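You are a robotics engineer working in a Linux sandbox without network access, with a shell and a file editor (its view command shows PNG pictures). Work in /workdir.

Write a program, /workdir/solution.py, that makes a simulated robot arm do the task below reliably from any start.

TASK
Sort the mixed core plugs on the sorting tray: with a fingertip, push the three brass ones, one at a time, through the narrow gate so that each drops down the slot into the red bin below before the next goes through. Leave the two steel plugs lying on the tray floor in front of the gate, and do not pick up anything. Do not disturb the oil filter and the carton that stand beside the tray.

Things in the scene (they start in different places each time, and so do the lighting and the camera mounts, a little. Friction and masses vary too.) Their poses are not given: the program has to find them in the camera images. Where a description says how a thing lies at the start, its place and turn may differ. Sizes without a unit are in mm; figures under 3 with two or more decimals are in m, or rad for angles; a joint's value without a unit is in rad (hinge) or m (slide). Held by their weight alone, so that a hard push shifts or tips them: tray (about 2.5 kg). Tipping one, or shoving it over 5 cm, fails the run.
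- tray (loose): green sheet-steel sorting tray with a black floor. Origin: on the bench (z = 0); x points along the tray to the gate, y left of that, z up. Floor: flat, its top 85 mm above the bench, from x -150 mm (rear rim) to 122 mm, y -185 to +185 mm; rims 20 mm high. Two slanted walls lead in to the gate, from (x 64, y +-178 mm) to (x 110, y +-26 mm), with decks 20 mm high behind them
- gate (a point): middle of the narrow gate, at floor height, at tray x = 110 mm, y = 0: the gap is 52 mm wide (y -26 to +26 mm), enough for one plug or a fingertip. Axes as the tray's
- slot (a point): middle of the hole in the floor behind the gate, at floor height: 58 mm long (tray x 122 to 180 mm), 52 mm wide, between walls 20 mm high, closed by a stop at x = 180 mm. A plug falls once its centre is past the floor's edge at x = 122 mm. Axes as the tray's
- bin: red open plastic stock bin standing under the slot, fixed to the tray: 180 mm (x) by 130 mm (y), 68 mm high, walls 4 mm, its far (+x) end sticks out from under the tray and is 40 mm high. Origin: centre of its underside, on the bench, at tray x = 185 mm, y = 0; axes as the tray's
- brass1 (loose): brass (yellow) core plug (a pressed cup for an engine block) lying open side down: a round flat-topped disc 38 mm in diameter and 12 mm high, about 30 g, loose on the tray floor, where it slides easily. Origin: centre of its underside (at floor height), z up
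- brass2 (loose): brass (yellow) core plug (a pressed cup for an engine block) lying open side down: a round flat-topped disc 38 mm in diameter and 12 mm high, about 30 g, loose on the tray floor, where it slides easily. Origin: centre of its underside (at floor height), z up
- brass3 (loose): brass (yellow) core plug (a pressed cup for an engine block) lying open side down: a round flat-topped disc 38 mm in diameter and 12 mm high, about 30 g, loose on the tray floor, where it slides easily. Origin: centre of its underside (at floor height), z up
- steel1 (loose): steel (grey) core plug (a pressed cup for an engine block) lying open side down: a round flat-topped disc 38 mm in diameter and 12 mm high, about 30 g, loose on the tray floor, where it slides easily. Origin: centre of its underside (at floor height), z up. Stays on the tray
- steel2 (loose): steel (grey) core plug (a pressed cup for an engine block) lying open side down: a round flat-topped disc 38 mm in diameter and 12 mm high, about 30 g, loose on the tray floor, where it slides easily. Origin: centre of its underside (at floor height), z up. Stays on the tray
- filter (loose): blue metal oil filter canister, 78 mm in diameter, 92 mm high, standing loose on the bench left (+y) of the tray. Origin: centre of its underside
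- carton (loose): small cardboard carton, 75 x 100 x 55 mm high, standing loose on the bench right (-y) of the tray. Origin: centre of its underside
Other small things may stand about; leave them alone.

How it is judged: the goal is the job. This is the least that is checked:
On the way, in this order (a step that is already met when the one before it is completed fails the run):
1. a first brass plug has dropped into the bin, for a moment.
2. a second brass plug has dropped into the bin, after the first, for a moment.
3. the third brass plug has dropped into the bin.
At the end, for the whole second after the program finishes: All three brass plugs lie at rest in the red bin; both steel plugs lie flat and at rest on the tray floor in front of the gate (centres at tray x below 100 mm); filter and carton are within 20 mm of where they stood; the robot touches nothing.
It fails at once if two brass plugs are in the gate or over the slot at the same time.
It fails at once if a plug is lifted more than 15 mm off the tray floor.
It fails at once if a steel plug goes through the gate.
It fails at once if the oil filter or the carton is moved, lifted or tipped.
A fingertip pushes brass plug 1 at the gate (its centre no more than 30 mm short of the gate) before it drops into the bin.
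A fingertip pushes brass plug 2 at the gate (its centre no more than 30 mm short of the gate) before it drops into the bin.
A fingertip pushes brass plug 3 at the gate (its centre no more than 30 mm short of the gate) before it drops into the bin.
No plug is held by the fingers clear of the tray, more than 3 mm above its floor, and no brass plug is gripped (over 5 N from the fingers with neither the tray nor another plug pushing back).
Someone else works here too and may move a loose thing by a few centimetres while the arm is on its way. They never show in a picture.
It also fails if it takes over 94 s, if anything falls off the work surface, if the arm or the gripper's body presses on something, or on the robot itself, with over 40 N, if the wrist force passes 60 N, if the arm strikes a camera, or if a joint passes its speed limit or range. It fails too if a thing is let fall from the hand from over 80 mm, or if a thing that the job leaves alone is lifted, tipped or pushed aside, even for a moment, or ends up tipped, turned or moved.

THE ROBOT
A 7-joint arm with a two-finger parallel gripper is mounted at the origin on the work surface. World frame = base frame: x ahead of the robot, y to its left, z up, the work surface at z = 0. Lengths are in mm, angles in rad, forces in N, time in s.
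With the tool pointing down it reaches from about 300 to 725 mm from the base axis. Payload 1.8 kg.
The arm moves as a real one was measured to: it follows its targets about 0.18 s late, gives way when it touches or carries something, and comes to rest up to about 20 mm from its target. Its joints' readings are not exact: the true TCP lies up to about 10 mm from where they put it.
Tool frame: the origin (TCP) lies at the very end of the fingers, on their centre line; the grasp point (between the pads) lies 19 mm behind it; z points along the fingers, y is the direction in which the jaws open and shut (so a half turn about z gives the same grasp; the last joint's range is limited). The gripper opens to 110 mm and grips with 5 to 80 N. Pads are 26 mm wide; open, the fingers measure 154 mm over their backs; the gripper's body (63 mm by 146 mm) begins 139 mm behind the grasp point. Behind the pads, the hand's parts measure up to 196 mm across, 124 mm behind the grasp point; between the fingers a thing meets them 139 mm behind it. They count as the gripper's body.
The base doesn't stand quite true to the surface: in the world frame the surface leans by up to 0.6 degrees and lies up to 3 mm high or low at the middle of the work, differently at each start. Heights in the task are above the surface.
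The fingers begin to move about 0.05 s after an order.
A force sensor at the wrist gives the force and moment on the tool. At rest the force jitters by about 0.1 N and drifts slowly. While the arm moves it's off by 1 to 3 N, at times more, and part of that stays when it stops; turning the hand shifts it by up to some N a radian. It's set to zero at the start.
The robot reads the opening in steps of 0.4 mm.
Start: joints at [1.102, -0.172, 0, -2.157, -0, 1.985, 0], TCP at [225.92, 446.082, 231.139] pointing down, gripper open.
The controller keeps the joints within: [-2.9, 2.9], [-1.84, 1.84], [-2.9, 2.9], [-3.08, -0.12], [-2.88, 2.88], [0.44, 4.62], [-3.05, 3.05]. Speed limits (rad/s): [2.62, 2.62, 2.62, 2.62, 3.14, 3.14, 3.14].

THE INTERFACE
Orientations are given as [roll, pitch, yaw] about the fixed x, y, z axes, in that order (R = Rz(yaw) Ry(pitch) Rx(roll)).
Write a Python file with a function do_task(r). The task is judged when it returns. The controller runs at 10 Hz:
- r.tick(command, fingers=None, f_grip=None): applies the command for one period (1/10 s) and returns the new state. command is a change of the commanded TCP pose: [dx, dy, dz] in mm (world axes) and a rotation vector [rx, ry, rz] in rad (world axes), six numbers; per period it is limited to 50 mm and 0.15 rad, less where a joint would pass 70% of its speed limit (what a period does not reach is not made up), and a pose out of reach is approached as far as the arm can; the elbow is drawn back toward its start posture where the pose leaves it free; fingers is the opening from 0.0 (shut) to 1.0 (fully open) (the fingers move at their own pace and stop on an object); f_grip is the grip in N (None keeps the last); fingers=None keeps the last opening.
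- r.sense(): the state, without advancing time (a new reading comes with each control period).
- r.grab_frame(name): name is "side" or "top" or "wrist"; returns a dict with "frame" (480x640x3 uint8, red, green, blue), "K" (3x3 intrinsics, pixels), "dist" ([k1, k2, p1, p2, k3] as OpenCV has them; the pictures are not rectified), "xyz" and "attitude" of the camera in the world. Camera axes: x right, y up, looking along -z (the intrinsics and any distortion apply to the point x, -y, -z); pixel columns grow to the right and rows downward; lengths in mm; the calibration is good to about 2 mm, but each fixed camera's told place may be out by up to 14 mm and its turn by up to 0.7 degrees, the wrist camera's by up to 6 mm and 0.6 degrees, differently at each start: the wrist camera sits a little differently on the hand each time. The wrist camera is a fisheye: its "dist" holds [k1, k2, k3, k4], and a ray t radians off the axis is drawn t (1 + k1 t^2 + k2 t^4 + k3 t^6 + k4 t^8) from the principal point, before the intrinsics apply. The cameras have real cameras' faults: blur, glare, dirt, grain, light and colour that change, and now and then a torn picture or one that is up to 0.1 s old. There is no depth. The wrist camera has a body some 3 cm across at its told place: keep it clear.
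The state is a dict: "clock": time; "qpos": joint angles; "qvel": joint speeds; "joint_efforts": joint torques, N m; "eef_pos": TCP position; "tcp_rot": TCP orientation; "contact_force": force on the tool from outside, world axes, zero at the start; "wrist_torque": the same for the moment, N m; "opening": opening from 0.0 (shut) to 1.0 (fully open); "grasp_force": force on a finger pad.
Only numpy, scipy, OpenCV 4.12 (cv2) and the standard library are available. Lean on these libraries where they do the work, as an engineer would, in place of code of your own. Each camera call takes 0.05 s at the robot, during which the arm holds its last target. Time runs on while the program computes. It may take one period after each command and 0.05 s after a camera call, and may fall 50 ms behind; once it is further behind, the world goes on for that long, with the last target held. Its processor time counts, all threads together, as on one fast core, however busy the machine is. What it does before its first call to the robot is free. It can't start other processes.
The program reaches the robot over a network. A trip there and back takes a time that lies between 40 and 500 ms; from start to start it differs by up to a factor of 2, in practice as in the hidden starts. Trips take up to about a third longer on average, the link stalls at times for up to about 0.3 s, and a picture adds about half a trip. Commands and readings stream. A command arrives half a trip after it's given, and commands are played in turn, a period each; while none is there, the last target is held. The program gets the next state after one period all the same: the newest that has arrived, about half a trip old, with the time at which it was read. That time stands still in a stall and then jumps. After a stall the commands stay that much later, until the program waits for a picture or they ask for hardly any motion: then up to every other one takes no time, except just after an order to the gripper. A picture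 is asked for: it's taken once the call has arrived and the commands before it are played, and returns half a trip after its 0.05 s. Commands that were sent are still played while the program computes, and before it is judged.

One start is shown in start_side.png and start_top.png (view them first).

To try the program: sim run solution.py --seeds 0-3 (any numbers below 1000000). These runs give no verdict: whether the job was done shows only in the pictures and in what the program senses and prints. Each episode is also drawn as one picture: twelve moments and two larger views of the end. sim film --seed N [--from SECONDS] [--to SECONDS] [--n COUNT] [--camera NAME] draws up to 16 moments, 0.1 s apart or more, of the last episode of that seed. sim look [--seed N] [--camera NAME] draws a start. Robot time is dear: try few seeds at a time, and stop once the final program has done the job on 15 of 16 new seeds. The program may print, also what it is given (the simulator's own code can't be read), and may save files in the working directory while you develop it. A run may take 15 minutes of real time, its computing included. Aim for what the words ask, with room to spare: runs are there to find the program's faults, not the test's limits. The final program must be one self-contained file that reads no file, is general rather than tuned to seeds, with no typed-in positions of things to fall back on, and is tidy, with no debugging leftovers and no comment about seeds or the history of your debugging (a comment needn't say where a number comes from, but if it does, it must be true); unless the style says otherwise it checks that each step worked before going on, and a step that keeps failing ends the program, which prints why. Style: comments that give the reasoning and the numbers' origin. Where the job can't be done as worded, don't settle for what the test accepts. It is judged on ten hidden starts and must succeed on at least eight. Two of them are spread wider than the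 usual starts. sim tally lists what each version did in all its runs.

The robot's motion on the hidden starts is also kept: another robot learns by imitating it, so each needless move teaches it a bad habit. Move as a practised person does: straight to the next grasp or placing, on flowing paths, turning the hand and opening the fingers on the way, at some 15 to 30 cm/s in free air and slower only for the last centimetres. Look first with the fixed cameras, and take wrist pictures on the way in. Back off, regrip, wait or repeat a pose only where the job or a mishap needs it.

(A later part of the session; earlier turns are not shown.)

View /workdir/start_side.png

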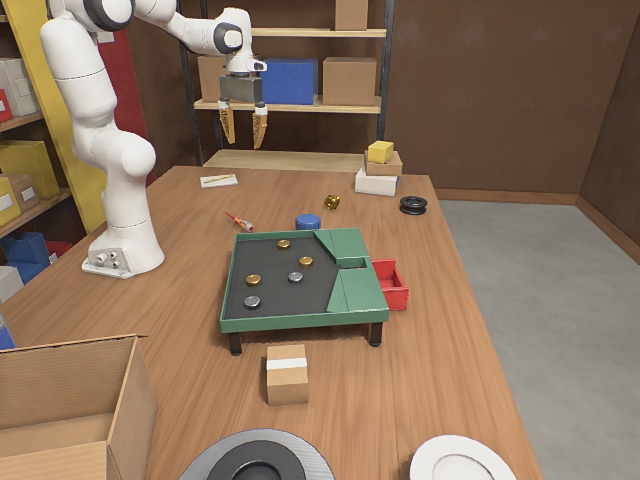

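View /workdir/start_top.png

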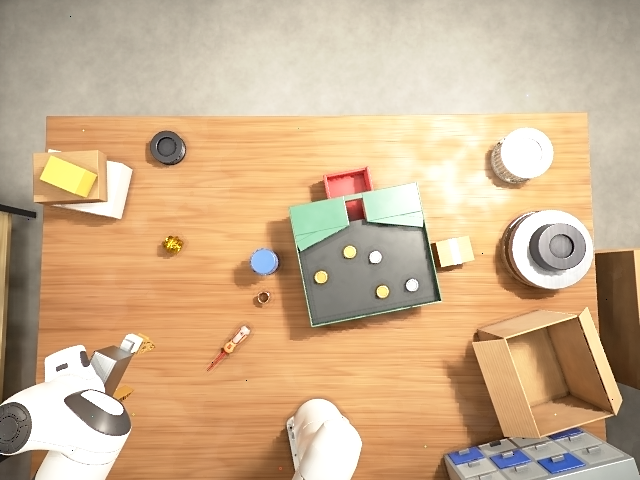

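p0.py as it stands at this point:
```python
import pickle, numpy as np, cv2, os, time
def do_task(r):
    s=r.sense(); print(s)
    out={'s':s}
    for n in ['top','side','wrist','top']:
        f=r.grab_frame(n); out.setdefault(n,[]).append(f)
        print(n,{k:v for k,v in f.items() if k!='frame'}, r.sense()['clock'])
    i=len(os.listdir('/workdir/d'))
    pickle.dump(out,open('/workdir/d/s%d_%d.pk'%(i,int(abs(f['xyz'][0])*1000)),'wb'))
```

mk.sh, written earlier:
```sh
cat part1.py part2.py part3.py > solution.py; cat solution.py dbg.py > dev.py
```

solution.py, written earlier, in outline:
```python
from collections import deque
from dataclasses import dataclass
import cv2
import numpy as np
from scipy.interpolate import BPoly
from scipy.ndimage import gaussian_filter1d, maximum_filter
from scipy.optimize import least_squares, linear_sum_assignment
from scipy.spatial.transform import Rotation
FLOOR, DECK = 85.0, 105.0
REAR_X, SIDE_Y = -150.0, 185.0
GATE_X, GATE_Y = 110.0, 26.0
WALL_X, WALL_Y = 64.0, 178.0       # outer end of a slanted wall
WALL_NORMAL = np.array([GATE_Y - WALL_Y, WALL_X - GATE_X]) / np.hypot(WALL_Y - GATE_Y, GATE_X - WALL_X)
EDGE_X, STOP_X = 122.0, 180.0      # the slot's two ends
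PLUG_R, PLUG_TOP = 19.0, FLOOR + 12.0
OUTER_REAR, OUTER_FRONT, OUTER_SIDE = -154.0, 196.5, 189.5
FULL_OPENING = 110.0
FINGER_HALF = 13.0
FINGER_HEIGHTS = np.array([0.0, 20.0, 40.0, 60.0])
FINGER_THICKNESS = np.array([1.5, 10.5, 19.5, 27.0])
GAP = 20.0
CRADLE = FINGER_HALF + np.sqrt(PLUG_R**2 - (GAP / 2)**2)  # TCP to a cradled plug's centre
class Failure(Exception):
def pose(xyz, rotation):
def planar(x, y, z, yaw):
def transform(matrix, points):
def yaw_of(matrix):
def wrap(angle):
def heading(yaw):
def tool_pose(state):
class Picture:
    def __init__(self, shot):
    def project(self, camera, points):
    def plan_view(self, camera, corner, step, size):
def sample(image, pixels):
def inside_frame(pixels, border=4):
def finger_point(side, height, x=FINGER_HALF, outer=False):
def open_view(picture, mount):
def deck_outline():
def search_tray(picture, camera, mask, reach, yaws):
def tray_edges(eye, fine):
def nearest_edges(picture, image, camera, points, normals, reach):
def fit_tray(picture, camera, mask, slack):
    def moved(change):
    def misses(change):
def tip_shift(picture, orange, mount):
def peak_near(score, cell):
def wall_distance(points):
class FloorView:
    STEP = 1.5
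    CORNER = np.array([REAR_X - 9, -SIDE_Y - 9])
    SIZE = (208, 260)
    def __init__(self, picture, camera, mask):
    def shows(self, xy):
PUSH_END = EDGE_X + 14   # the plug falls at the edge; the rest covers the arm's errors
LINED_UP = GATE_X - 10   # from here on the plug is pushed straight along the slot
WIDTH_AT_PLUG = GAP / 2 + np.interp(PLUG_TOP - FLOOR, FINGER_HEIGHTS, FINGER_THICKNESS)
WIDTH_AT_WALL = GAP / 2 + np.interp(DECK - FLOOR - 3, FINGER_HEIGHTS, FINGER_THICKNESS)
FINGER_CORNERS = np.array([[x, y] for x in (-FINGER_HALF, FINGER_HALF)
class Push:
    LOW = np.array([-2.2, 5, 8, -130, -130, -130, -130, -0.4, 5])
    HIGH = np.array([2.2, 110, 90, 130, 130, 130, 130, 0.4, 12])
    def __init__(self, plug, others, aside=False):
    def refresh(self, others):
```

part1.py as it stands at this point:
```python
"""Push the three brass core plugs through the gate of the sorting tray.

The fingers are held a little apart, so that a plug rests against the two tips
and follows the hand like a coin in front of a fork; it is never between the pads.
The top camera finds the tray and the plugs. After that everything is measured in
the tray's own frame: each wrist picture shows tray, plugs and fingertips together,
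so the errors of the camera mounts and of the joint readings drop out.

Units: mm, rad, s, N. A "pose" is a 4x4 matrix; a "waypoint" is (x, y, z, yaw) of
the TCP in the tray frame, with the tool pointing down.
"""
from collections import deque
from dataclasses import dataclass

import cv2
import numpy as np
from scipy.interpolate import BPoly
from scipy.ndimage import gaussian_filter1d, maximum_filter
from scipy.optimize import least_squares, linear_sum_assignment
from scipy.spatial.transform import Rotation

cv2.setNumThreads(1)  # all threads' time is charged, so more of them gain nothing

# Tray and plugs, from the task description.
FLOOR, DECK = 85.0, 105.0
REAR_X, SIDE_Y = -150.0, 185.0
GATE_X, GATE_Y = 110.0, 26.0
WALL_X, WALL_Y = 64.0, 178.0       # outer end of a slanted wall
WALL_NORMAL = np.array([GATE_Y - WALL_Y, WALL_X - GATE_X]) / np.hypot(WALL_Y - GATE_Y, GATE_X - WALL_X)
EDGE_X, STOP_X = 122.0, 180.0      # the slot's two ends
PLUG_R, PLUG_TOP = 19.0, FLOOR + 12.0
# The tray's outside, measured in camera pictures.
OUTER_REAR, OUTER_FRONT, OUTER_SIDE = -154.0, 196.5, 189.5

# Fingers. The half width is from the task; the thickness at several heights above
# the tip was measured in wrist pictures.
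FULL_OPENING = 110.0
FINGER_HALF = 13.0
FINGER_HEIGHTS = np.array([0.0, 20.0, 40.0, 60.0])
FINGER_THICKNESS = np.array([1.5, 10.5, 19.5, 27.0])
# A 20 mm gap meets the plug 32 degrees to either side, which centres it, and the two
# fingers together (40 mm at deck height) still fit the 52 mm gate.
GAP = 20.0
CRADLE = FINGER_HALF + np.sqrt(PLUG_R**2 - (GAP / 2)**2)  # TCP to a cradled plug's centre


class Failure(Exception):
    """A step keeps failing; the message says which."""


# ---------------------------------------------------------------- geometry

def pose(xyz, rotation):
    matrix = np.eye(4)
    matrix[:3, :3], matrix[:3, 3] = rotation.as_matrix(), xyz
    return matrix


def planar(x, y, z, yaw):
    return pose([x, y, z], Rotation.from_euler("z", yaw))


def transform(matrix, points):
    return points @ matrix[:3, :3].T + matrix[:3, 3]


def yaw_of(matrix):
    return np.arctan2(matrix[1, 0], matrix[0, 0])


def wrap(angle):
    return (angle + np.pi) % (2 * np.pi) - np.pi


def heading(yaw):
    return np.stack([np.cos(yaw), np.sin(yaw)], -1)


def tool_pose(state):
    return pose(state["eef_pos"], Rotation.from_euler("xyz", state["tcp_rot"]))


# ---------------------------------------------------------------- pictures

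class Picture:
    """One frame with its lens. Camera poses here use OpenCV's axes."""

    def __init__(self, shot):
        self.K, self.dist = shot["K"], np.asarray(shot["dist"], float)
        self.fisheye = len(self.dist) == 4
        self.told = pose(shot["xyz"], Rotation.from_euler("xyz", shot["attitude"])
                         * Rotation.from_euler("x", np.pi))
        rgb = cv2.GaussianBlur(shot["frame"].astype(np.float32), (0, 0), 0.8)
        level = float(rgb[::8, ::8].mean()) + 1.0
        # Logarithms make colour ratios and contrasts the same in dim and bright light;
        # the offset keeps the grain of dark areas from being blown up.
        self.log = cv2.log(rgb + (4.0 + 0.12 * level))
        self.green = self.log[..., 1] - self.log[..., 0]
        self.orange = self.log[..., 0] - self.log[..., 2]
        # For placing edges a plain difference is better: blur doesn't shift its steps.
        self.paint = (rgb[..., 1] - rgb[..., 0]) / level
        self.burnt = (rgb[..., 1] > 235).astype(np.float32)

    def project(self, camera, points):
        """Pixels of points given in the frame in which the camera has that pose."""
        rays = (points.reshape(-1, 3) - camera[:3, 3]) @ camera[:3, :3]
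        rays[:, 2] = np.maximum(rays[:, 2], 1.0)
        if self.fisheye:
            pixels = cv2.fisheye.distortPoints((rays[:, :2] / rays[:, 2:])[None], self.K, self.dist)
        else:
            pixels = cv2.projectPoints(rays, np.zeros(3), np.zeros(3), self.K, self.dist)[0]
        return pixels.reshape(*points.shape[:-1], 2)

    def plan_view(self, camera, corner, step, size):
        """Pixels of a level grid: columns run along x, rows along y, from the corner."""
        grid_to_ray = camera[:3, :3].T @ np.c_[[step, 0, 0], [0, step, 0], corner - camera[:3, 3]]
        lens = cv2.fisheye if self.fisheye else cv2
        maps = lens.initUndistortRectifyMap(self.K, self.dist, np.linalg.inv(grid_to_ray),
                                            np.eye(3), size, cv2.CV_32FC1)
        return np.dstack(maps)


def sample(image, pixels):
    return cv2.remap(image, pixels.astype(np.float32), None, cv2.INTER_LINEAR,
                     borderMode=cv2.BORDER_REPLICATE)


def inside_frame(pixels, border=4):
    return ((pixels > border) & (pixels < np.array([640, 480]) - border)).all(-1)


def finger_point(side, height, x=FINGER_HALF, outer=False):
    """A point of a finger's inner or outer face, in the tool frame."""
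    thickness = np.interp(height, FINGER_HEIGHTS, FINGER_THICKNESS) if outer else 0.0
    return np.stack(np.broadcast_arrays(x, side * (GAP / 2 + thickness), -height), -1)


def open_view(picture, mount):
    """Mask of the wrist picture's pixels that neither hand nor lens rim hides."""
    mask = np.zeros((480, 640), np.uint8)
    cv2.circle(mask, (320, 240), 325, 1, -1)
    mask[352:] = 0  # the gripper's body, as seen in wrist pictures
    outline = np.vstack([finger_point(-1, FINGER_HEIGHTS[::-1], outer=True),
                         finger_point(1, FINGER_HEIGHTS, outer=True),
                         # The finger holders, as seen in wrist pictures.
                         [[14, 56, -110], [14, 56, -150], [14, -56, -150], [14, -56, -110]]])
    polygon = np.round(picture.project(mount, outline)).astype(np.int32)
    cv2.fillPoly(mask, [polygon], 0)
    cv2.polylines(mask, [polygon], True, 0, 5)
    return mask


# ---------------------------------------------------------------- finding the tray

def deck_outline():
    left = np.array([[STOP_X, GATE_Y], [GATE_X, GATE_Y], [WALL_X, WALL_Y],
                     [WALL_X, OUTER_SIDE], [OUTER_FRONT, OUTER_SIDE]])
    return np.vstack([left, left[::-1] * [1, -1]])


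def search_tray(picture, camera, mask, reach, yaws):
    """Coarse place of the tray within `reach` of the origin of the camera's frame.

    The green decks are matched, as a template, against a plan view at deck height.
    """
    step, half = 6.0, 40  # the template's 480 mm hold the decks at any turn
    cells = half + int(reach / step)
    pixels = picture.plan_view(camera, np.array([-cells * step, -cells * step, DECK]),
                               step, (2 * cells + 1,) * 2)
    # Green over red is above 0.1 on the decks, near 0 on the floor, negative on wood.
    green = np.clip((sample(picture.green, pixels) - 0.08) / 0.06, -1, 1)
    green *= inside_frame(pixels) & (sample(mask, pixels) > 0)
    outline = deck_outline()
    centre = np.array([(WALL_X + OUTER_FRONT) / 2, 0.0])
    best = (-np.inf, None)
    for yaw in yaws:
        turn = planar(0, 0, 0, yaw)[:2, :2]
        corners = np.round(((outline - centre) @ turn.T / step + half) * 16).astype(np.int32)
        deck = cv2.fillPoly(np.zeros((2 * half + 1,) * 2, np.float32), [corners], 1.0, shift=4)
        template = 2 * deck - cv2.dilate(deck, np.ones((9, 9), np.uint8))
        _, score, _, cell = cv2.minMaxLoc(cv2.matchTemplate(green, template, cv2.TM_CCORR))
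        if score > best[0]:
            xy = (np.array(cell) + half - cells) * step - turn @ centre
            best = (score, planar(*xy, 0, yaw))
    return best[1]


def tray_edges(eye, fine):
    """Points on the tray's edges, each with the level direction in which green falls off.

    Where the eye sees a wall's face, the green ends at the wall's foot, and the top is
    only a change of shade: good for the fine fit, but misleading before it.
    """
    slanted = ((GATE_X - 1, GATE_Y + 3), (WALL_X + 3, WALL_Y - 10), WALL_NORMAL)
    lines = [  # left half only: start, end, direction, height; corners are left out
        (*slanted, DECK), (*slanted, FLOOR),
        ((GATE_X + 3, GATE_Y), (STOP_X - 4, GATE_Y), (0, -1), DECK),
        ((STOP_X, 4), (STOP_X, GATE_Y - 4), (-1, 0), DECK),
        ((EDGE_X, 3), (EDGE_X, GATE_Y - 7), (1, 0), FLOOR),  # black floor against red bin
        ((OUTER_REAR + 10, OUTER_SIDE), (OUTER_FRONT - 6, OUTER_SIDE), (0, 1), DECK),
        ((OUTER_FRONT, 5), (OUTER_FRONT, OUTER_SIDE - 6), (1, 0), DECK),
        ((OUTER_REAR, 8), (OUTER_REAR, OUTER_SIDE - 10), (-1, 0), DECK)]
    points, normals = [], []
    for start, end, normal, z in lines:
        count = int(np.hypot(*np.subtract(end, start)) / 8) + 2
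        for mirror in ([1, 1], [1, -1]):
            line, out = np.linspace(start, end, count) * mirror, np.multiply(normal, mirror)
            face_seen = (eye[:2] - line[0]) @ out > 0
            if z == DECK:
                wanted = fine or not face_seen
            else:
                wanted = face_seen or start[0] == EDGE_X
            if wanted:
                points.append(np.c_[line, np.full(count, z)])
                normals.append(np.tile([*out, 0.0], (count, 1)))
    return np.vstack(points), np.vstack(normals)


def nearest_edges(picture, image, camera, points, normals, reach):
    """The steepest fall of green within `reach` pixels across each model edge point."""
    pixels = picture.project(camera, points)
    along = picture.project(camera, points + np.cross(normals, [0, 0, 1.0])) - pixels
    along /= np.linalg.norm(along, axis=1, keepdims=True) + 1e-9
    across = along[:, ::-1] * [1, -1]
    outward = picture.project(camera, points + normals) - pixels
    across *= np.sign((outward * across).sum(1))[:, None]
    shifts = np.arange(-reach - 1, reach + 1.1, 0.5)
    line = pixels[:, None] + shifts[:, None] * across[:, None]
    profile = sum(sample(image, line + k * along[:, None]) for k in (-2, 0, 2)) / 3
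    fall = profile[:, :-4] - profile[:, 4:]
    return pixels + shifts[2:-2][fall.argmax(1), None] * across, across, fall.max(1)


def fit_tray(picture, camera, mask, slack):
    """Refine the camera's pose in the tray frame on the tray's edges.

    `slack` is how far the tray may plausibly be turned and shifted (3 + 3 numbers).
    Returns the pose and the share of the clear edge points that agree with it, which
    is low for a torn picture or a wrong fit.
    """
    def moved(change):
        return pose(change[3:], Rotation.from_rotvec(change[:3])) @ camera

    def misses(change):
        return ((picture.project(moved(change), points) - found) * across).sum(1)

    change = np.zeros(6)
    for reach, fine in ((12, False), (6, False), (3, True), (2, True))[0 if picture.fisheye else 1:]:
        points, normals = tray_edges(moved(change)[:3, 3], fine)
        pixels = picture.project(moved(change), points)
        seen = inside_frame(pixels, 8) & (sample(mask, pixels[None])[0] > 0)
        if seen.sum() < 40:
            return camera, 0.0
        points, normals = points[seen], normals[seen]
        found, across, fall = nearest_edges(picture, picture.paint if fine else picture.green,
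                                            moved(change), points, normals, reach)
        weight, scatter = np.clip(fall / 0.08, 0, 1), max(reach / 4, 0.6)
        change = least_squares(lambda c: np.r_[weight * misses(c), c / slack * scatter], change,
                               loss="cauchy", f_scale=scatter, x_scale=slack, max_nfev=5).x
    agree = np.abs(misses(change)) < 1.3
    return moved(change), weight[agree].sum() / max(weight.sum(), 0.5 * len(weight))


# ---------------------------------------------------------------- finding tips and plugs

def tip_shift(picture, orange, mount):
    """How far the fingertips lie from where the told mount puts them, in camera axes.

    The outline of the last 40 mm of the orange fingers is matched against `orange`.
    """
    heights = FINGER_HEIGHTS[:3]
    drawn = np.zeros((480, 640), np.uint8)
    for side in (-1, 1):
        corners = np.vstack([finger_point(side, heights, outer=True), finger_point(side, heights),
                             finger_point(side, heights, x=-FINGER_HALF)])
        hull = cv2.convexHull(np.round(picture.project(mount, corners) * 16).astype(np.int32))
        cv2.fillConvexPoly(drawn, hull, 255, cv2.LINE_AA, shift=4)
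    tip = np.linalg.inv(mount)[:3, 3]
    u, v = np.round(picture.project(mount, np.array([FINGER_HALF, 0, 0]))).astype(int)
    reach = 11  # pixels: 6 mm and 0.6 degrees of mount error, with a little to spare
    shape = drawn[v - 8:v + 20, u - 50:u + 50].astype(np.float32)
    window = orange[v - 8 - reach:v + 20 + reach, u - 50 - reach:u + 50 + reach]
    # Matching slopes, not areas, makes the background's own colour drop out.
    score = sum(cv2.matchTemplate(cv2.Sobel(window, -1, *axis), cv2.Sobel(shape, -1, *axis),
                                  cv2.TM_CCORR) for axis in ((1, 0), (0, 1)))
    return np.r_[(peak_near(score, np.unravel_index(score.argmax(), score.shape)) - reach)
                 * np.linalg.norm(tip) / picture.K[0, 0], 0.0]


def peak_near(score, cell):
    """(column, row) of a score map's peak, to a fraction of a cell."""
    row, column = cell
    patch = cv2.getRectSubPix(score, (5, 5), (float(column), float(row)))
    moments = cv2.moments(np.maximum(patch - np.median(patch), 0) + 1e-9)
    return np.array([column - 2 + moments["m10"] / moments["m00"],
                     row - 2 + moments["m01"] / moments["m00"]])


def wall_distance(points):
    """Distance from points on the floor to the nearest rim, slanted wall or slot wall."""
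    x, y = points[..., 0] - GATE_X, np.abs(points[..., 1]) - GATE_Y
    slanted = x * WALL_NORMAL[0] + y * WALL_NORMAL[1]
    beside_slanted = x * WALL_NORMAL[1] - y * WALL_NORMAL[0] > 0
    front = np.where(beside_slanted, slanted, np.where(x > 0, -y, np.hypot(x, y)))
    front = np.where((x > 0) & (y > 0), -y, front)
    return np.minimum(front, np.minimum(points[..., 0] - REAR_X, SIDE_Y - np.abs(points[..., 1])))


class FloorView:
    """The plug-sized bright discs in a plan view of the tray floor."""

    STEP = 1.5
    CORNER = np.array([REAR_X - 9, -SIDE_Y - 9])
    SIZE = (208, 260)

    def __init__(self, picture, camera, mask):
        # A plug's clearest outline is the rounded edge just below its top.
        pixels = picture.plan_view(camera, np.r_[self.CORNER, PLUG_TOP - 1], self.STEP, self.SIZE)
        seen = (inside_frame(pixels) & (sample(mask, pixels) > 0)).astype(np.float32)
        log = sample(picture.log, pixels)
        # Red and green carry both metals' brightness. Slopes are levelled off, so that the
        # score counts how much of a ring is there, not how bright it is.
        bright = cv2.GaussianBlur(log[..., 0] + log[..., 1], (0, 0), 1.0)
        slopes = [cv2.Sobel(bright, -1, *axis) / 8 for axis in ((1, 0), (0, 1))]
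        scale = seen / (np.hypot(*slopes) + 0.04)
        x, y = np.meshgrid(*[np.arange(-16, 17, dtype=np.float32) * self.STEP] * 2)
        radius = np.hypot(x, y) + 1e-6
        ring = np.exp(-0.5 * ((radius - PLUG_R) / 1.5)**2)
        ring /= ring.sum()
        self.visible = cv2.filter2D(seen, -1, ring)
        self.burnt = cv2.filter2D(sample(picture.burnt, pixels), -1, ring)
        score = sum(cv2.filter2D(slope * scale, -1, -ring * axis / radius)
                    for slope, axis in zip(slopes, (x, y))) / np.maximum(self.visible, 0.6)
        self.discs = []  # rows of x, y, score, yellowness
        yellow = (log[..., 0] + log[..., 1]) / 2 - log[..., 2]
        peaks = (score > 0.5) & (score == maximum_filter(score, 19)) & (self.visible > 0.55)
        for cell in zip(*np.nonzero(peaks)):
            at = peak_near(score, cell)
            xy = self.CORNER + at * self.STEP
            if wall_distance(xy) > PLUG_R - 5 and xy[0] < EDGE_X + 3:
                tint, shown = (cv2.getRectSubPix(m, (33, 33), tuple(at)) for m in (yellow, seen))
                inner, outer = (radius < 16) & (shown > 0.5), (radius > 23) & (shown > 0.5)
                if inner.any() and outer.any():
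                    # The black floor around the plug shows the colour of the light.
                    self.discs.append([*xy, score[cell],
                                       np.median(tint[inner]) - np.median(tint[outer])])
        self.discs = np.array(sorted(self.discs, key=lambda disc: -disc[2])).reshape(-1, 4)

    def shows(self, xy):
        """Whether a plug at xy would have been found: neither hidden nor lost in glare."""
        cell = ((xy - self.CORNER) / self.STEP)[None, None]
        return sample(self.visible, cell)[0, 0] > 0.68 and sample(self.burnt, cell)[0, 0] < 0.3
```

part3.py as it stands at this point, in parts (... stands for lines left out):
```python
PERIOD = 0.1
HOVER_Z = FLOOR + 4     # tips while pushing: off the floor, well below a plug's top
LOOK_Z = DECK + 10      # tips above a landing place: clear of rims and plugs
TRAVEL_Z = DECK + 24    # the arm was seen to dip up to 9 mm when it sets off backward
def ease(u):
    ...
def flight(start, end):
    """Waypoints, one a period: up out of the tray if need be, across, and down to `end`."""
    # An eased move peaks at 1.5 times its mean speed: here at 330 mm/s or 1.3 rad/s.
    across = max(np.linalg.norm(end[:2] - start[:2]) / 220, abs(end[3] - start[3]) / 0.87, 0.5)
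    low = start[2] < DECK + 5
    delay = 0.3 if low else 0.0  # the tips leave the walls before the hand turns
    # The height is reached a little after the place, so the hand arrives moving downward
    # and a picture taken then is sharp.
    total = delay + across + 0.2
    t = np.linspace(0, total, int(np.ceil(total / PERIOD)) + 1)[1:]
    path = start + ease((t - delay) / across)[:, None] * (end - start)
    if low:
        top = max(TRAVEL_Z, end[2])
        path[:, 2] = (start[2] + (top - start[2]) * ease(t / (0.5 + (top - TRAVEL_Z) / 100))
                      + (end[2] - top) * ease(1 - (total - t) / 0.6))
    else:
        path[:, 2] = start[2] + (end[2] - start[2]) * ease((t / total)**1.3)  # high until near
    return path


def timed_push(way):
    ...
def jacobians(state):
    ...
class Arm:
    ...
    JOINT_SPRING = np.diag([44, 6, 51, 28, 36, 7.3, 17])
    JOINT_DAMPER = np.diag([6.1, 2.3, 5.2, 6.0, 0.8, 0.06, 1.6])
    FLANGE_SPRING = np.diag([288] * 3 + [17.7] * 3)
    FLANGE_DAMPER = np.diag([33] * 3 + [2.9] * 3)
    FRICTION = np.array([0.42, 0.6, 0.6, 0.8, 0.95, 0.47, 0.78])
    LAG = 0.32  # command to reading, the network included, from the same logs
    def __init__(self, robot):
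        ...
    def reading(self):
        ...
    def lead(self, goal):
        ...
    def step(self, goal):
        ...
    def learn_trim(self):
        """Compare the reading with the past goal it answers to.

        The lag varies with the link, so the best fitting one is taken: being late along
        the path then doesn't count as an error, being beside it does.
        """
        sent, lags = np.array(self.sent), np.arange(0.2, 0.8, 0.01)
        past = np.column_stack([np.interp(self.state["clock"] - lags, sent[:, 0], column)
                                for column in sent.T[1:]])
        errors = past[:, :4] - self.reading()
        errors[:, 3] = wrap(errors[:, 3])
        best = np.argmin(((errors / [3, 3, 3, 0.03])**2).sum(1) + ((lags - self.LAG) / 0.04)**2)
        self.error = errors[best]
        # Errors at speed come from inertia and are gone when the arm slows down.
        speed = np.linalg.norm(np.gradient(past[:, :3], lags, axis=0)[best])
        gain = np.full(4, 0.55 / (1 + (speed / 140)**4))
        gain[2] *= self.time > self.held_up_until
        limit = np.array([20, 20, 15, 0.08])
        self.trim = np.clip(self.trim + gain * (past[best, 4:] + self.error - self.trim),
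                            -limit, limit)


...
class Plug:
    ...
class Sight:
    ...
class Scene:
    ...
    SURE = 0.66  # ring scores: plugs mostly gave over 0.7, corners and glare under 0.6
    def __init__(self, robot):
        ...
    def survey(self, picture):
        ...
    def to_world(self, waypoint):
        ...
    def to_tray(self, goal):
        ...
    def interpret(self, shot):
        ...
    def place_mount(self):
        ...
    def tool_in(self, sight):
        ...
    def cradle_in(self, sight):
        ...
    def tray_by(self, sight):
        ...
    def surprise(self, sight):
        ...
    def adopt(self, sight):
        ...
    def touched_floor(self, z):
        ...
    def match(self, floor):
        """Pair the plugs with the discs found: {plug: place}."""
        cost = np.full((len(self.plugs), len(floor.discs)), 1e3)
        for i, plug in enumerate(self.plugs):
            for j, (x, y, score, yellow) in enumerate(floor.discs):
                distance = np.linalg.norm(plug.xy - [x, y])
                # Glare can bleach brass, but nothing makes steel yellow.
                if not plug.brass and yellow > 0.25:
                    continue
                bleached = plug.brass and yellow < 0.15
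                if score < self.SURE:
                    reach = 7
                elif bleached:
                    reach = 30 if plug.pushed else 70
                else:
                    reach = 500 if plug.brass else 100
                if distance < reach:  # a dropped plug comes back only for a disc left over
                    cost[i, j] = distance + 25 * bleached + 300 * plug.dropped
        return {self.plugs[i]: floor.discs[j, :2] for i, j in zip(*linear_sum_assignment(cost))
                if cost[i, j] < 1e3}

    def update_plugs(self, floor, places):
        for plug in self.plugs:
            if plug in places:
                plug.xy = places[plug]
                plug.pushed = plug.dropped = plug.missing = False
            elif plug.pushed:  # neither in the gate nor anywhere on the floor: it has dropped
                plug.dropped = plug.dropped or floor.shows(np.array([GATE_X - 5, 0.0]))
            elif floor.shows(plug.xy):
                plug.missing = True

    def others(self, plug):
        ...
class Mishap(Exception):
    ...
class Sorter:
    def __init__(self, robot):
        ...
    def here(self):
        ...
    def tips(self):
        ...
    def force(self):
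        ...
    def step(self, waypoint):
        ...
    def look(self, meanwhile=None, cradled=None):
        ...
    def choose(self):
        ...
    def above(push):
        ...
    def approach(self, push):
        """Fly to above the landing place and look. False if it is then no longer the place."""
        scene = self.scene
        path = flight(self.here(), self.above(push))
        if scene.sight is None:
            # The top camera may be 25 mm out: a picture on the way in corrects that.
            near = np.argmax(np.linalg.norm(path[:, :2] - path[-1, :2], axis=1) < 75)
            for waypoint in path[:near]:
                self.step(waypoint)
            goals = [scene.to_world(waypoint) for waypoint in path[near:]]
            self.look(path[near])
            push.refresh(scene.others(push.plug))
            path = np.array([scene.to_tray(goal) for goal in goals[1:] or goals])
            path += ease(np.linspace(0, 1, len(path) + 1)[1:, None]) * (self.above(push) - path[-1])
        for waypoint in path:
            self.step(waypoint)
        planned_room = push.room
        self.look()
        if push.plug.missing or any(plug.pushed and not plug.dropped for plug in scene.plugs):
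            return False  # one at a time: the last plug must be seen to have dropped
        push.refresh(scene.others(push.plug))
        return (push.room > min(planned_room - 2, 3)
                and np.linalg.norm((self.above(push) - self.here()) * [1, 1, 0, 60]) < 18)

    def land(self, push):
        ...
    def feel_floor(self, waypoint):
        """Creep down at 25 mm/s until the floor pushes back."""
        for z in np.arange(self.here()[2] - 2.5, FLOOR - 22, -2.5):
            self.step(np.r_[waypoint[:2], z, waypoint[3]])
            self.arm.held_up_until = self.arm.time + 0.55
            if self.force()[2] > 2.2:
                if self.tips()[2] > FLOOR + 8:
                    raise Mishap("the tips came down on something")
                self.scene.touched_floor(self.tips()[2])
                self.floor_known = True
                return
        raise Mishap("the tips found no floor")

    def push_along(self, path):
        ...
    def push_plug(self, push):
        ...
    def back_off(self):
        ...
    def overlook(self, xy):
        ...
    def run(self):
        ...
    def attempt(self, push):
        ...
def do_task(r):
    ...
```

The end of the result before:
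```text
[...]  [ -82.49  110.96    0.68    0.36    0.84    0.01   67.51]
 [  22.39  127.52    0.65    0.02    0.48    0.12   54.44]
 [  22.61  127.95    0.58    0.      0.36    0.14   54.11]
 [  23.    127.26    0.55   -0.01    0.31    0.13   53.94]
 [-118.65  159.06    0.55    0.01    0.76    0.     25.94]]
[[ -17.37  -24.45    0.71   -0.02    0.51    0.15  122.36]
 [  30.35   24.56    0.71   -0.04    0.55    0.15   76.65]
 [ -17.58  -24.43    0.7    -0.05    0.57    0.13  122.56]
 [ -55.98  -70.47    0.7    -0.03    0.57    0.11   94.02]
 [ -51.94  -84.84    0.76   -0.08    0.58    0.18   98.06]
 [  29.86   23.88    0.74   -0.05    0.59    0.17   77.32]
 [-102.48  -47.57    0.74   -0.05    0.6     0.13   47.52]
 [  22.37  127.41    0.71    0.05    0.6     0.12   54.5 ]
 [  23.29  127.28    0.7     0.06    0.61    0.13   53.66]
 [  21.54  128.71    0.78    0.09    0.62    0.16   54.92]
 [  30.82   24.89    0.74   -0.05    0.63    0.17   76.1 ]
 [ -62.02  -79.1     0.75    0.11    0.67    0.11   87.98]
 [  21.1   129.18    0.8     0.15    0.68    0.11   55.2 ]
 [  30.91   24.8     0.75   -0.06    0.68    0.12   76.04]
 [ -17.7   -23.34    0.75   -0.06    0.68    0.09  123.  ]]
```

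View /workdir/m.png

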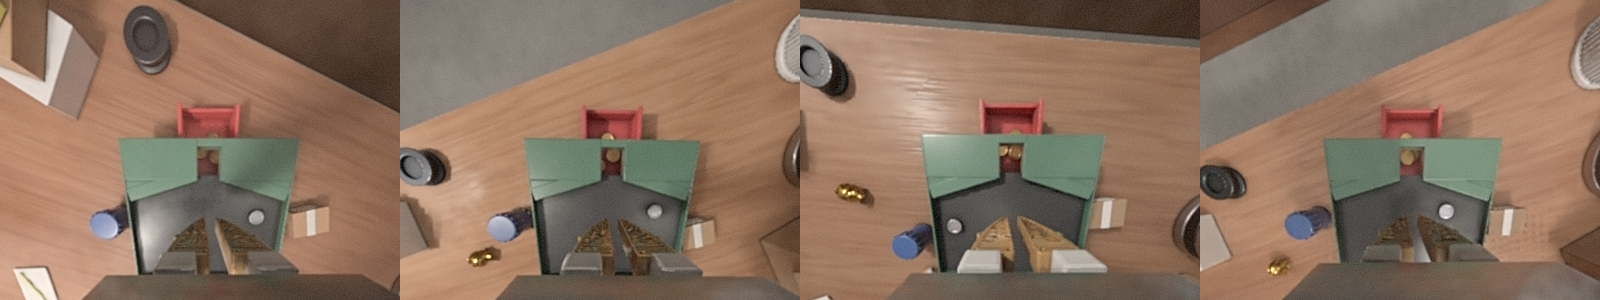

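```bash
cd /workdir; python3 - <<'E'
def rep(a,b):
    global s
    assert a in s,a
    s=s.replace(a,b)
s=open('part1.py').read()
rep('''                    self.discs.append([*xy, score[cell],
                                       np.median(tint[inner]) - np.median(tint[outer])])
''','''                    yellowness = np.median(tint[inner]) - np.median(tint[outer])
                    # The shadow along a wall can pass for part of a grey ring.
                    doubt = 0.1 * (wall_distance(xy) < 34 and yellowness < YELLOW)
                    self.discs.append([*xy, score[cell] - doubt, yellowness])
''')
rep("class FloorView:","YELLOW = 0.15  # in test pictures steel stayed under 0.07; brass gave 0.25 to 0.8 unless bleached\n\n\nclass FloorView:")
a=s.index("    def shows")
s=s[:a]+'''    def at(self, image, xy):
        return sample(image, ((xy - self.CORNER) / self.STEP)[None, None])[0, 0]

    def covers(self, xy):
        """Whether a plug at xy would be in the picture, not hidden by the hand."""
        return self.at(self.visible, xy) > 0.68

    def shows(self, xy):
        """Whether a plug at xy would surely have been found: no glare there either."""
        return self.covers(xy) and self.at(self.burnt, xy) < 0.05
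'''
open('part1.py','w').write(s)
s=open('part3.py').read()
rep("floor.shows(np.array([GATE_X - 5","floor.covers(np.array([GATE_X - 5")
rep("yellow < 0.15","yellow < YELLOW");rep("news < 6","news < 7")
rep("ease((t / total)**1.3)  # high until near","ease(t / total)")
rep("[20, 20, 15, 0.08]","[20, 20, 6, 0.08]")
rep('''        path = flight(self.here(), self.above(push))
        if scene.sight is None:
''','''        # Until the floor has been felt, the tips' height is in doubt: stop higher.
        margin = np.array([0, 0, 0 if self.floor_known else 8, 0])
        path = flight(self.here(), self.above(push) + margin)
        if scene.sight is None:
''')
rep("            path += ease(np.linspace(0, 1, len(path) + 1)[1:, None]) * (self.above(push) - path[-1])",
"""            correction = self.above(push) + margin - path[-1]
            path += ease(np.linspace(0, 1, len(path) + 1)[1:, None]) * correction""")
rep('''                self.floor_known = True
''','''                self.floor_known = True
                self.arm.goal[2] = self.arm.reading()[2]  # go on from where the tips are
''')
open('part3.py','w').write(s)
E
sh mk.sh; sim run dev.py --seeds 5-12 > o.txt; grep -v 'look#' o.txt | grep -v drawn
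```

```text
seed 5: ran (21.27 s, 0.15 s of it while the program computed)
  peaks (forces smoothed over 0.04 s; joint_speed as a share of its limit): {'wrist_N': 8.34, 'joint_speed': 0.4}
  printed:
    done: three brass plugs have dropped, two steel plugs lie on the tray
    key 414275
    survey True [([3.0, 14.0], True), ([-70.0, 106.0], True), ([-30.0, -72.0], True), ([26.0, -123.0], False), ([-77.0, 25.0], False)][498.0, -48.0]-0.18
    0 t=0.5 choose [3.0, 14.0] room 8.9 aside False land [-26.9, 42.1, -0.7]
    38 touch 1.6 aside [1.4, -5.4, 0.0]
    38-64 PUSH z 1.6..6.1 exy 3.0 fxy 2.6 fz 6.1
    64 t=7.5 choose [-31.0, -73.0] room 8.9 aside False land [-65.0, -95.8, 0.6]
    85-113 PUSH z 2.2..7.2 exy 3.8 fxy 1.4 fz 0.9
    113 t=12.6 choose [-71.0, 107.0] room 8.9 aside False land [-103.5, 131.6, -0.6]
    137-169 PUSH z 2.3..6.9 exy 3.9 fxy 1.2 fz 0.8
seed 6: ran (22.76 s, 0.12 s of it while the program computed)
  peaks (forces smoothed over 0.04 s; joint_speed as a share of its limit): {'wrist_N': 6.36, 'joint_speed': 0.5}
  printed:
    done: three brass plugs have dropped, two steel plugs lie on the tray
    key 446448
    survey True [([6.0, -120.0], True), ([-72.0, 118.0], True), ([26.0, 37.0], True), ([-53.0, -75.0], False), ([-41.0, 23.0], False)][487.0, 43.0]-0.09
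    0 t=0.3 choose [26.0, 37.0] room 8.9 aside False land [-8.0, 60.1, -0.6]
    40 touch -3.4 aside [2.2, 1.3, 0.0]
    40-62 PUSH z 2.6..8.1 exy 4.0 fxy 1.7 fz 6.0
    62 t=7.2 choose [6.0, -121.0] room 7.8 aside False land [-14.3, -156.6, 1.1]
    87-120 PUSH z 1.8..6.5 exy 5.9 fxy 1.4 fz 0.9
    120 t=13.4 choose [-73.0, 118.0] room 8.9 aside False land [-104.9, 143.6, -0.7]
    144-178 PUSH z 1.6..5.6 exy 4.9 fxy 1.0 fz 0.9
seed 7: ran (23.01 s, 0.17 s of it while the program computed)
  peaks (forces smoothed over 0.04 s; joint_speed as a share of its limit): {'wrist_N': 5.84, 'joint_speed': 0.54}
  printed:
    done: three brass plugs have dropped, two steel plugs lie on the tray
    key 389027
    survey True [([-62.0, 138.0], True), ([-98.0, 36.0], True), ([27.0, -77.0], True), ([23.0, 126.0], False), ([-36.0, -54.0], False)][496.0, 175.0]-0.21
    0 t=0.2 choose [27.0, -77.0] room 8.9 aside False land [4.2, -110.5, 1.0]
    37 touch -2.4 aside [-1.1, -0.7, 0.0]
    37-66 PUSH z 0.8..7.9 exy 3.4 fxy 2.3 fz 6.0
    66 t=7.5 choose [-101.0, 35.0] room 6.8 aside False land [-120.1, 70.3, -1.1]
    91-127 PUSH z 2.5..6.2 exy 7.1 fxy 1.8 fz 0.5
    127 t=14.0 choose [-65.0, 138.0] room 7.1 aside False land [-100.6, 155.0, -0.4]
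    151-187 PUSH z 2.1..6.3 exy 3.5 fxy 1.2 fz 0.9
seed 8: ran (22.12 s, 0.17 s of it while the program computed)
  peaks (forces smoothed over 0.04 s; joint_speed as a share of its limit): {'wrist_N': 5.76, 'joint_speed': 0.44}
  printed:
    done: three brass plugs have dropped, two steel plugs lie on the tray
    key 440166
    survey True [([-56.0, 72.0], True), ([26.0, -32.0], True), ([-99.0, -5.0], True), ([12.0, 90.0], False), ([-56.0, -71.0], False)][511.0, 101.0]0.23
    0 t=0.2 choose [26.0, -32.0] room 8.9 aside False land [-10.8, -51.2, 0.5]
    38 touch -0.6 aside [-2.0, 1.9, 0.0]
    38-60 PUSH z 2.1..7.7 exy 4.2 fxy 1.5 fz 5.4
    60 t=7.0 choose [-57.0, 73.0] room 8.9 aside False land [-91.7, 94.5, -0.6]
    82-111 PUSH z 1.5..6.7 exy 3.2 fxy 1.1 fz 1.2
    111 t=12.6 choose [-100.0, -4.0] room 6.7 aside False land [-120.2, -38.8, 1.0]
    136-175 PUSH z 2.6..6.1 exy 5.6 fxy 1.7 fz 0.9
seed 9: ran (24.32 s, 0.12 s of it while the program computed)
  peaks (forces smoothed over 0.04 s; joint_speed as a share of its limit): {'wrist_N': 8.22, 'joint_speed': 0.43}
  printed:
    done: three brass plugs have dropped, two steel plugs lie on the tray
    key 427860
    survey True [([-70.0, 73.0], True), ([21.0, -112.0], True), ([25.0, 138.0], True), ([-88.0, -48.0], False), ([-36.0, 9.0], False)][550.0, -12.0]0.22
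    0 t=0.3 choose [21.0, -112.0] room 8.9 aside False land [3.3, -148.8, 1.1]
    48 touch -2.7 aside [2.8, -1.6, 0.0]
    48-81 PUSH z 2.5..7.7 exy 5.5 fxy 2.5 fz 7.9
    81 t=9.0 choose [-73.0, 73.0] room 8.9 aside False land [-111.7, 83.7, -0.3]
    104-135 PUSH z 2.1..6.6 exy 3.8 fxy 1.4 fz 0.9
    135 t=14.9 choose [23.0, 137.0] room 6.9 aside False land [-13.5, 155.2, -0.5]
    156-198 PUSH z 2.1..5.6 exy 4.6 fxy 1.5 fz 1.9
seed 10: ran (24.68 s, 0.15 s of it while the program computed)
  peaks (forces smoothed over 0.04 s; joint_speed as a share of its limit): {'wrist_N': 9.92, 'joint_speed': 0.4}
  printed:
    done: three brass plugs have dropped, two steel plugs lie on the tray
    key 449966
    survey True [([-21.0, -138.0], True), ([-51.0, -74.0], True), ([-16.0, 133.0], True), ([-41.0, 79.0], False), ([-76.0, 20.0], False)][486.0, -72.0]-0.29
    0 t=0.2 choose [-51.0, -74.0] room 8.9 aside False land [-86.1, -94.5, 0.5]
    49 touch 2.7 aside [-4.7, 2.6, 0.0]
    49-78 PUSH z 0.5..7.8 exy 6.8 fxy 3.6 fz 8.9
    78 t=9.0 choose [-17.0, 135.0] room 6.7 aside False land [-51.8, 155.2, -0.5]
    101-138 PUSH z 2.2..5.8 exy 6.8 fxy 2.3 fz 1.7
    138 t=15.3 choose [-21.0, -138.0] room 7.0 aside False land [-58.1, -155.1, 0.4]
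    162-200 PUSH z 2.6..6.5 exy 3.6 fxy 1.8 fz 0.6
seed 11: ran (21.53 s, 0.2 s of it while the program computed)
  peaks (forces smoothed over 0.04 s; joint_speed as a share of its limit): {'wrist_N': 5.52, 'joint_speed': 0.44}
  printed:
    done: three brass plugs have dropped, two steel plugs lie on the tray
    key 401869
    survey False 
    survey False 
    survey True [([40.0, -72.0], True), ([-40.0, -81.0], True), ([11.0, 34.0], True), ([24.0, 119.0], False), ([-54.0, 38.0], False)][522.0, 106.0]-0.36
    0 t=0.5 choose [11.0, 34.0] room 8.9 aside False land [-13.8, 66.1, -0.9]
    41 touch 2.5 aside [1.0, 3.6, 0.0]
    41-66 PUSH z 3.0..6.7 exy 2.6 fxy 1.7 fz 5.1
    66 t=7.8 choose [40.0, -69.0] room 8.9 aside False land [18.2, -103.9, 1.0]
    91-119 PUSH z 2.1..6.8 exy 5.1 fxy 1.4 fz 0.8
    119 t=13.3 choose [-40.0, -77.0] room 8.9 aside False land [-74.8, -98.8, 0.6]
    141-169 PUSH z 0.2..4.8 exy 4.8 fxy 3.3 fz 5.8
seed 12: ran (24.17 s, 0.15 s of it while the program computed)
  peaks (forces smoothed over 0.04 s; joint_speed as a share of its limit): {'wrist_N': 6.51, 'joint_speed': 0.36}
  printed:
    done: three brass plugs have dropped, two steel plugs lie on the tray
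    key 411423
    survey True [([-86.0, 34.0], True), ([-50.0, -134.0], True), ([29.0, -107.0], True), ([34.0, 95.0], False), ([-56.0, 132.0], False)][493.0, 29.0]-0.26
    0 t=0.3 choose [29.0, -107.0] room 8.9 aside False land [11.7, -144.5, 1.1]
    47 touch -3.2 aside [-0.2, -0.7, 0.0]
    47-81 PUSH z 1.1..7.1 exy 6.0 fxy 2.0 fz 5.9
    81 t=9.3 choose [-87.0, 34.0] room 6.9 aside False land [-126.6, 42.4, -0.2]
    104-134 PUSH z 1.7..5.2 exy 4.5 fxy 1.2 fz 1.2
    134 t=15.0 choose [-52.0, -134.0] room 6.8 aside False land [-86.8, -155.1, 0.5]
    158-195 PUSH z 2.2..6.6 exy 4.3 fxy 1.7 fz 1.3
8 run
```

```bash
cd /workdir; grep -E 'look#|^seed.*ran' o.txt | sed -E 's/\([^)]*\) ?//g' | cut -c1-120; sim look --seed 11 --camera top
```

```text
seed 5: ran 
    19 look#0 tip [-132.7, 154.7, 157.7] news [-8.9, 3.6, -10.4] near []
    27 look#1 tip [-31.4, 39.3, 123.1] news [-1.6, -3.2, 2.6] near [[42.0, -4.8]]
    52 look#2 tip [5.7, 3.6, 91.0] news [-1.0, -1.1, 1.2] near [[27.1, 0.1]]
    79 look#3 tip [-67.1, -94.8, 122.3] news [-2.6, 2.5, -1.1] near [[41.5, -0.5]]
    99 look#4 tip [13.8, -47.2, 88.4] news [1.6, -3.3, 0.1] near [[27.0, -1.2], [30.5, 44.6]]
    131 look#5 tip [-102.0, 136.5, 119.9] news [4.0, 1.6, -2.2] near [[43.2, 6.4], [12.9, 50.0]]
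    156 look#6 tip [16.0, 35.9, 90.8] news [-2.5, -2.3, 2.0] near [[27.6, 0.5]]
    180 look#7 tip [43.5, 2.2, 167.9] news [-0.7, 0.7, 1.5] near []
seed 6: ran 
    16 look#0 tip [-128.0, 158.3, 164.7] news [-16.8, -6.5, -8.8] near []
    24 look#1 tip [-6.7, 58.6, 120.1] news [-0.9, -1.8, 1.6] near [[37.9, -0.9]]
    48 look#2 tip [13.6, 45.7, 93.5] news [0.3, -0.3, 0.1] near [[27.5, -0.6]]
    81 look#3 tip [-21.4, -159.5, 120.0] news [-3.8, 2.6, -0.8] near [[47.5, 3.2]]
    102 look#4 tip [39.2, -65.0, 88.4] news [2.1, -3.2, -0.9] near [[27.0, -0.6]]
    138 look#5 tip [-104.0, 144.2, 121.7] news [4.1, 1.3, -2.3] near [[40.2, 0.1]]
    164 look#6 tip [20.7, 39.4, 90.2] news [-2.1, -1.1, 1.0] near [[27.2, -0.6]]
    189 look#7 tip [39.8, 6.3, 170.4] news [-0.8, 1.1, 0.6]  near []
seed 7: ran 
    16 look#0 tip [-122.1, -5.9, 172.2] news [-8.9, -4.1, -0.9] near [[47.5, 1.3]]
    24 look#1 tip [1.5, -112.3, 121.1] news [-1.2, -2.4, -0.6] near [[42.9, 0.9]]
    48 look#2 tip [38.3, -62.4, 89.0] news [2.2, -2.0, -0.4] near [[26.8, 0.3]]
    85 look#3 tip [-121.6, 70.7, 118.6] news [3.1, -0.8, -2.2] near [[41.8, -1.4]]
    115 look#4 tip [3.3, 1.4, 90.9] news [-1.5, 0.2, 0.4] near [[27.3, -0.6]]
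    145 look#5 tip [-101.2, 154.2, 121.1] news [2.9, 0.5, -1.5] near [[41.5, -0.7]]
    173 look#6 tip [14.6, 48.9, 87.4] news [-2.8, -1.1, -0.1] near [[25.7, -1.3]]
    198 look#7 tip [40.9, 6.7, 166.9] news [-0.5, 0.9, 0.8] near []
seed 8: ran 
    18 look#0 tip [-89.1, 93.9, 165.2] news [-11.1, -2.8, -4.1] near [[12.9, 34.1]]
    26 look#1 tip [-15.9, -55.5, 126.0] news [-1.9, -1.6, 3.9] near [[47.6, -4.7]]
    46 look#2 tip [14.5, -35.2, 92.3] news [1.4, -2.2, -0.4] near [[28.2, 0.1]]
    76 look#3 tip [-89.2, 99.4, 120.2] news [2.3, 1.9, -3.3] near [[41.0, 7.2]]
    99 look#4 tip [14.5, 24.9, 90.5] news [-0.7, -2.6, 1.7] near [[27.2, 0.6]]
    129 look#5 tip [-125.9, -35.5, 122.7] news [-4.0, 6.5, -0.0] near [[41.2, 1.8]]
    130 look#6 tip [-126.8, -36.6, 111.1] news [-3.3, 5.4, -2.5] near [[43.4, 6.1]]
    163 look#7 tip [6.7, 3.7, 89.1] news [1.4, -5.5, 1.5] near [[27.2, 0.5]]
    186 look#8 tip [47.2, 1.2, 166.4] news [1.6, 2.0, 0.8] near []
seed 9: ran 
    26 look#0 tip [-40.1, 2.5, 146.5] news [6.5, 9.7, -8.1] near [[5.8, -3.0]]
    35 look#1 tip [1.4, -151.2, 121.5] news [-1.3, -2.5, 0.9] near [[42.6, -0.9]]
    62 look#2 tip [42.1, -69.3, 89.6] news [1.9, -2.4, -0.9] near [[26.6, -0.9]]
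    98 look#3 tip [-108.8, 85.6, 121.7] news [2.8, 2.3, -2.3] near [[38.3, 2.9]]
    122 look#4 tip [20.4, 31.9, 91.2] news [-0.5, -3.5, 2.8] near [[26.2, 0.0]]
    150 look#5 tip [-11.6, 158.7, 120.9] news [1.7, 0.5, -2.2] near [[39.2, 6.3]]
    177 look#6 tip [48.2, 82.9, 90.1] news [-1.4, -1.6, 1.3] near [[27.2, 0.2]]
    209 look#7 tip [52.9, -0.5, 165.5] news [4.5, 2.4, -1.5]  near []
seed 10: ran 
    22 look#0 tip [-184.0, 47.8, 161.8] news [-10.8, 6.0, -2.8] near []
    31 look#1 tip [-86.6, -103.0, 120.2] news [-2.8, -1.4, -1.0] near [[44.1, -8.0]]
    65 look#2 tip [22.0, -37.2, 89.5] news [2.7, -3.8, 1.1] near [[28.1, -0.6]]
    95 look#3 tip [-51.2, 159.6, 121.1] news [3.9, 1.2, -0.8] near [[42.8, 4.9]]
    120 look#4 tip [29.9, 68.4, 90.4] news [-0.9, -0.7, 1.3] near [[28.2, 0.3]]
    155 look#5 tip [-67.4, -152.6, 121.6] news [-7.0, 3.5, -1.0] near [[46.8, 4.1]]
    156 look#6 tip [-68.6, -153.5, 112.7] news [-6.9, 3.4, -1.5] near [[48.0, 4.5]]
    182 look#7 tip [28.9, -78.9, 89.3] news [2.1, -4.1, 0.3] near [[28.2, -0.4]]
    211 look#8 tip [46.1, 6.9, 167.5] news [2.9, 2.4, 0.2]  near []
seed 11: ran 
    21 look#0 tip [-146.7, 114.4, 164.6] news [-13.1, 7.3, 0.8] near []
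    31 look#1 tip [-13.9, 63.7, 127.0] news [0.3, -5.3, 4.3] near [[37.6, -3.3]]
    54 look#2 tip [14.7, 23.1, 90.4] news [-1.2, -1.0, 1.1] near [[27.3, 1.2]]
    84 look#3 tip [14.1, -107.2, 121.2] news [-5.0, -0.0, 0.9] near [[47.0, 0.7]]
    100 look#4 tip [41.9, -70.5, 91.5] news [2.2, -1.6, 0.0] near [[28.9, 1.2]]
    135 look#5 tip [-79.4, -92.4, 122.7] news [-3.0, 3.6, -2.7] near [[41.9, 5.4]]
    156 look#6 tip [19.7, -39.4, 89.1] news [2.4, -2.7, 1.1] near [[28.6, -0.2]]
    180 look#7 tip [43.3, 8.2, 168.4] news [1.2, 1.1, 0.2] near []
seed 12: ran 
    22 look#0 tip [-106.0, -7.8, 155.6] news [-9.3, 8.7, -5.7] near [[46.5, 3.4]]
    31 look#1 tip [4.8, -146.1, 121.9] news [-5.3, 1.2, 1.0] near [[45.0, 6.1], [13.8, 40.0]]
    60 look#2 tip [48.7, -75.6, 86.6] news [3.6, -5.9, -1.6] near [[28.0, 0.1]]
    61 look#3 tip [57.1, -59.0, 86.0] news [3.8, -5.8, -1.3] near [[28.0, 0.6]]
    98 look#4 tip [-126.2, 44.5, 122.7] news [1.8, 2.4, -1.6] near [[40.7, 2.8]]
    122 look#5 tip [8.2, 11.6, 90.6] news [-1.0, -1.4, 1.2] near [[28.9, -0.1]]
    152 look#6 tip [-92.9, -151.0, 122.0] news [-3.6, 3.6, -1.5] near [[44.4, 7.0]]
    178 look#7 tip [27.1, -62.4, 89.3] news [3.0, -4.8, 0.4] near [[27.8, -0.3], [10.0, 45.5]]
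    206 look#8 tip [42.0, 6.4, 168.4] news [0.4, 0.5, -0.1] near []
picture: /workdir/pics/look_8.png
```

View /workdir/pics/look_8.png

```bash
cd /workdir; rm d/s0*; sim run p0.py --seeds 11 >/dev/null; cat > t12.py <<'E'
from solution import *
import pickle,glob
np.set_printoptions(precision=2,suppress=True)
d=pickle.load(open(glob.glob('d/s*')[0],'rb'));o=[]
shots=d['top']+d['side']+[pickle.load(open(f,'rb'))[1][1][1] for f in glob.glob('d/p2*')]
for f in shots:
    p=Picture(f);mask=np.ones((480,640),np.uint8);A=planar(600,0,0,0)
    T=A@search_tray(p,np.linalg.inv(A)@p.told,mask,480,np.arange(-1.19,1.2,.07));cam,q=fit_tray(p,np.linalg.inv(T)@p.told,mask,np.array([.002,.002,.1,20,20,.5]))
    D=FloorView(p,cam,mask).discs;print(T[:2,3],'%.2f %.2f'%(yaw_of(T),q),D[:,2],D[:,3])
    if len(o)<3:o.append(sample(f['frame'],p.plan_view(cam,np.array([-170,-210,96.]),.7,(560,600)))[...,::-1])
cv2.imwrite('m.png',np.hstack(o))
E
python3 t12.py
```

View /workdir/m.png

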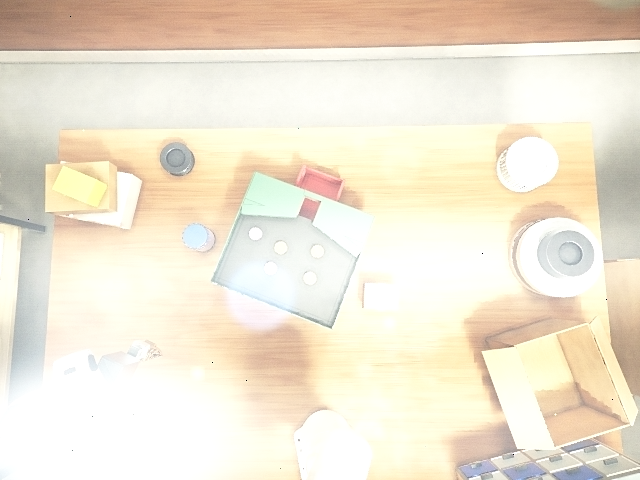

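```text
[499.07 107.11] -0.42 0.86 [] []
[499.07 101.11] -0.42 0.83 [0.52] [-0.01]
[513.65  98.66] -0.35 0.99 [0.75 0.75 0.74 0.74 0.73] [ 0.34  0.35 -0.   -0.01  0.3 ]
[484.61 189.15] -0.21 0.86 [0.73 0.7  0.7  0.69 0.68] [0.34 0.03 0.25 0.29 0.03]
[465.06 -36.99] 0.84 0.27 [] []
[500.07 -57.11] 0.07 0.96 [0.82 0.8  0.8  0.79 0.77] [ 0.44  0.42  0.41  0.01 -0.  ]
[518.75  19.26] 0.63 0.36 [0.81 0.75 0.73 0.73 0.56] [ 0.24 -0.02  0.18 -0.03  0.09]
[549.65 -33.34] -0.35 0.96 [0.8  0.79 0.75 0.74 0.73] [-0.02 -0.01  0.43  0.42  0.44]
[494.07  57.11] -0.07 0.96 [0.8  0.78 0.77 0.69 0.64] [-0.    0.43 -0.    0.41  0.32]
[508.61  56.85] 0.21 0.91 [0.76 0.74 0.73 0.73 0.7 ] [-0.02  0.39  0.38 -0.04  0.34]
[495.65 141.34] 0.35 0.99 [0.78 0.78 0.74 0.72 0.72] [0.36 0.01 0.28 0.02 0.28]
```

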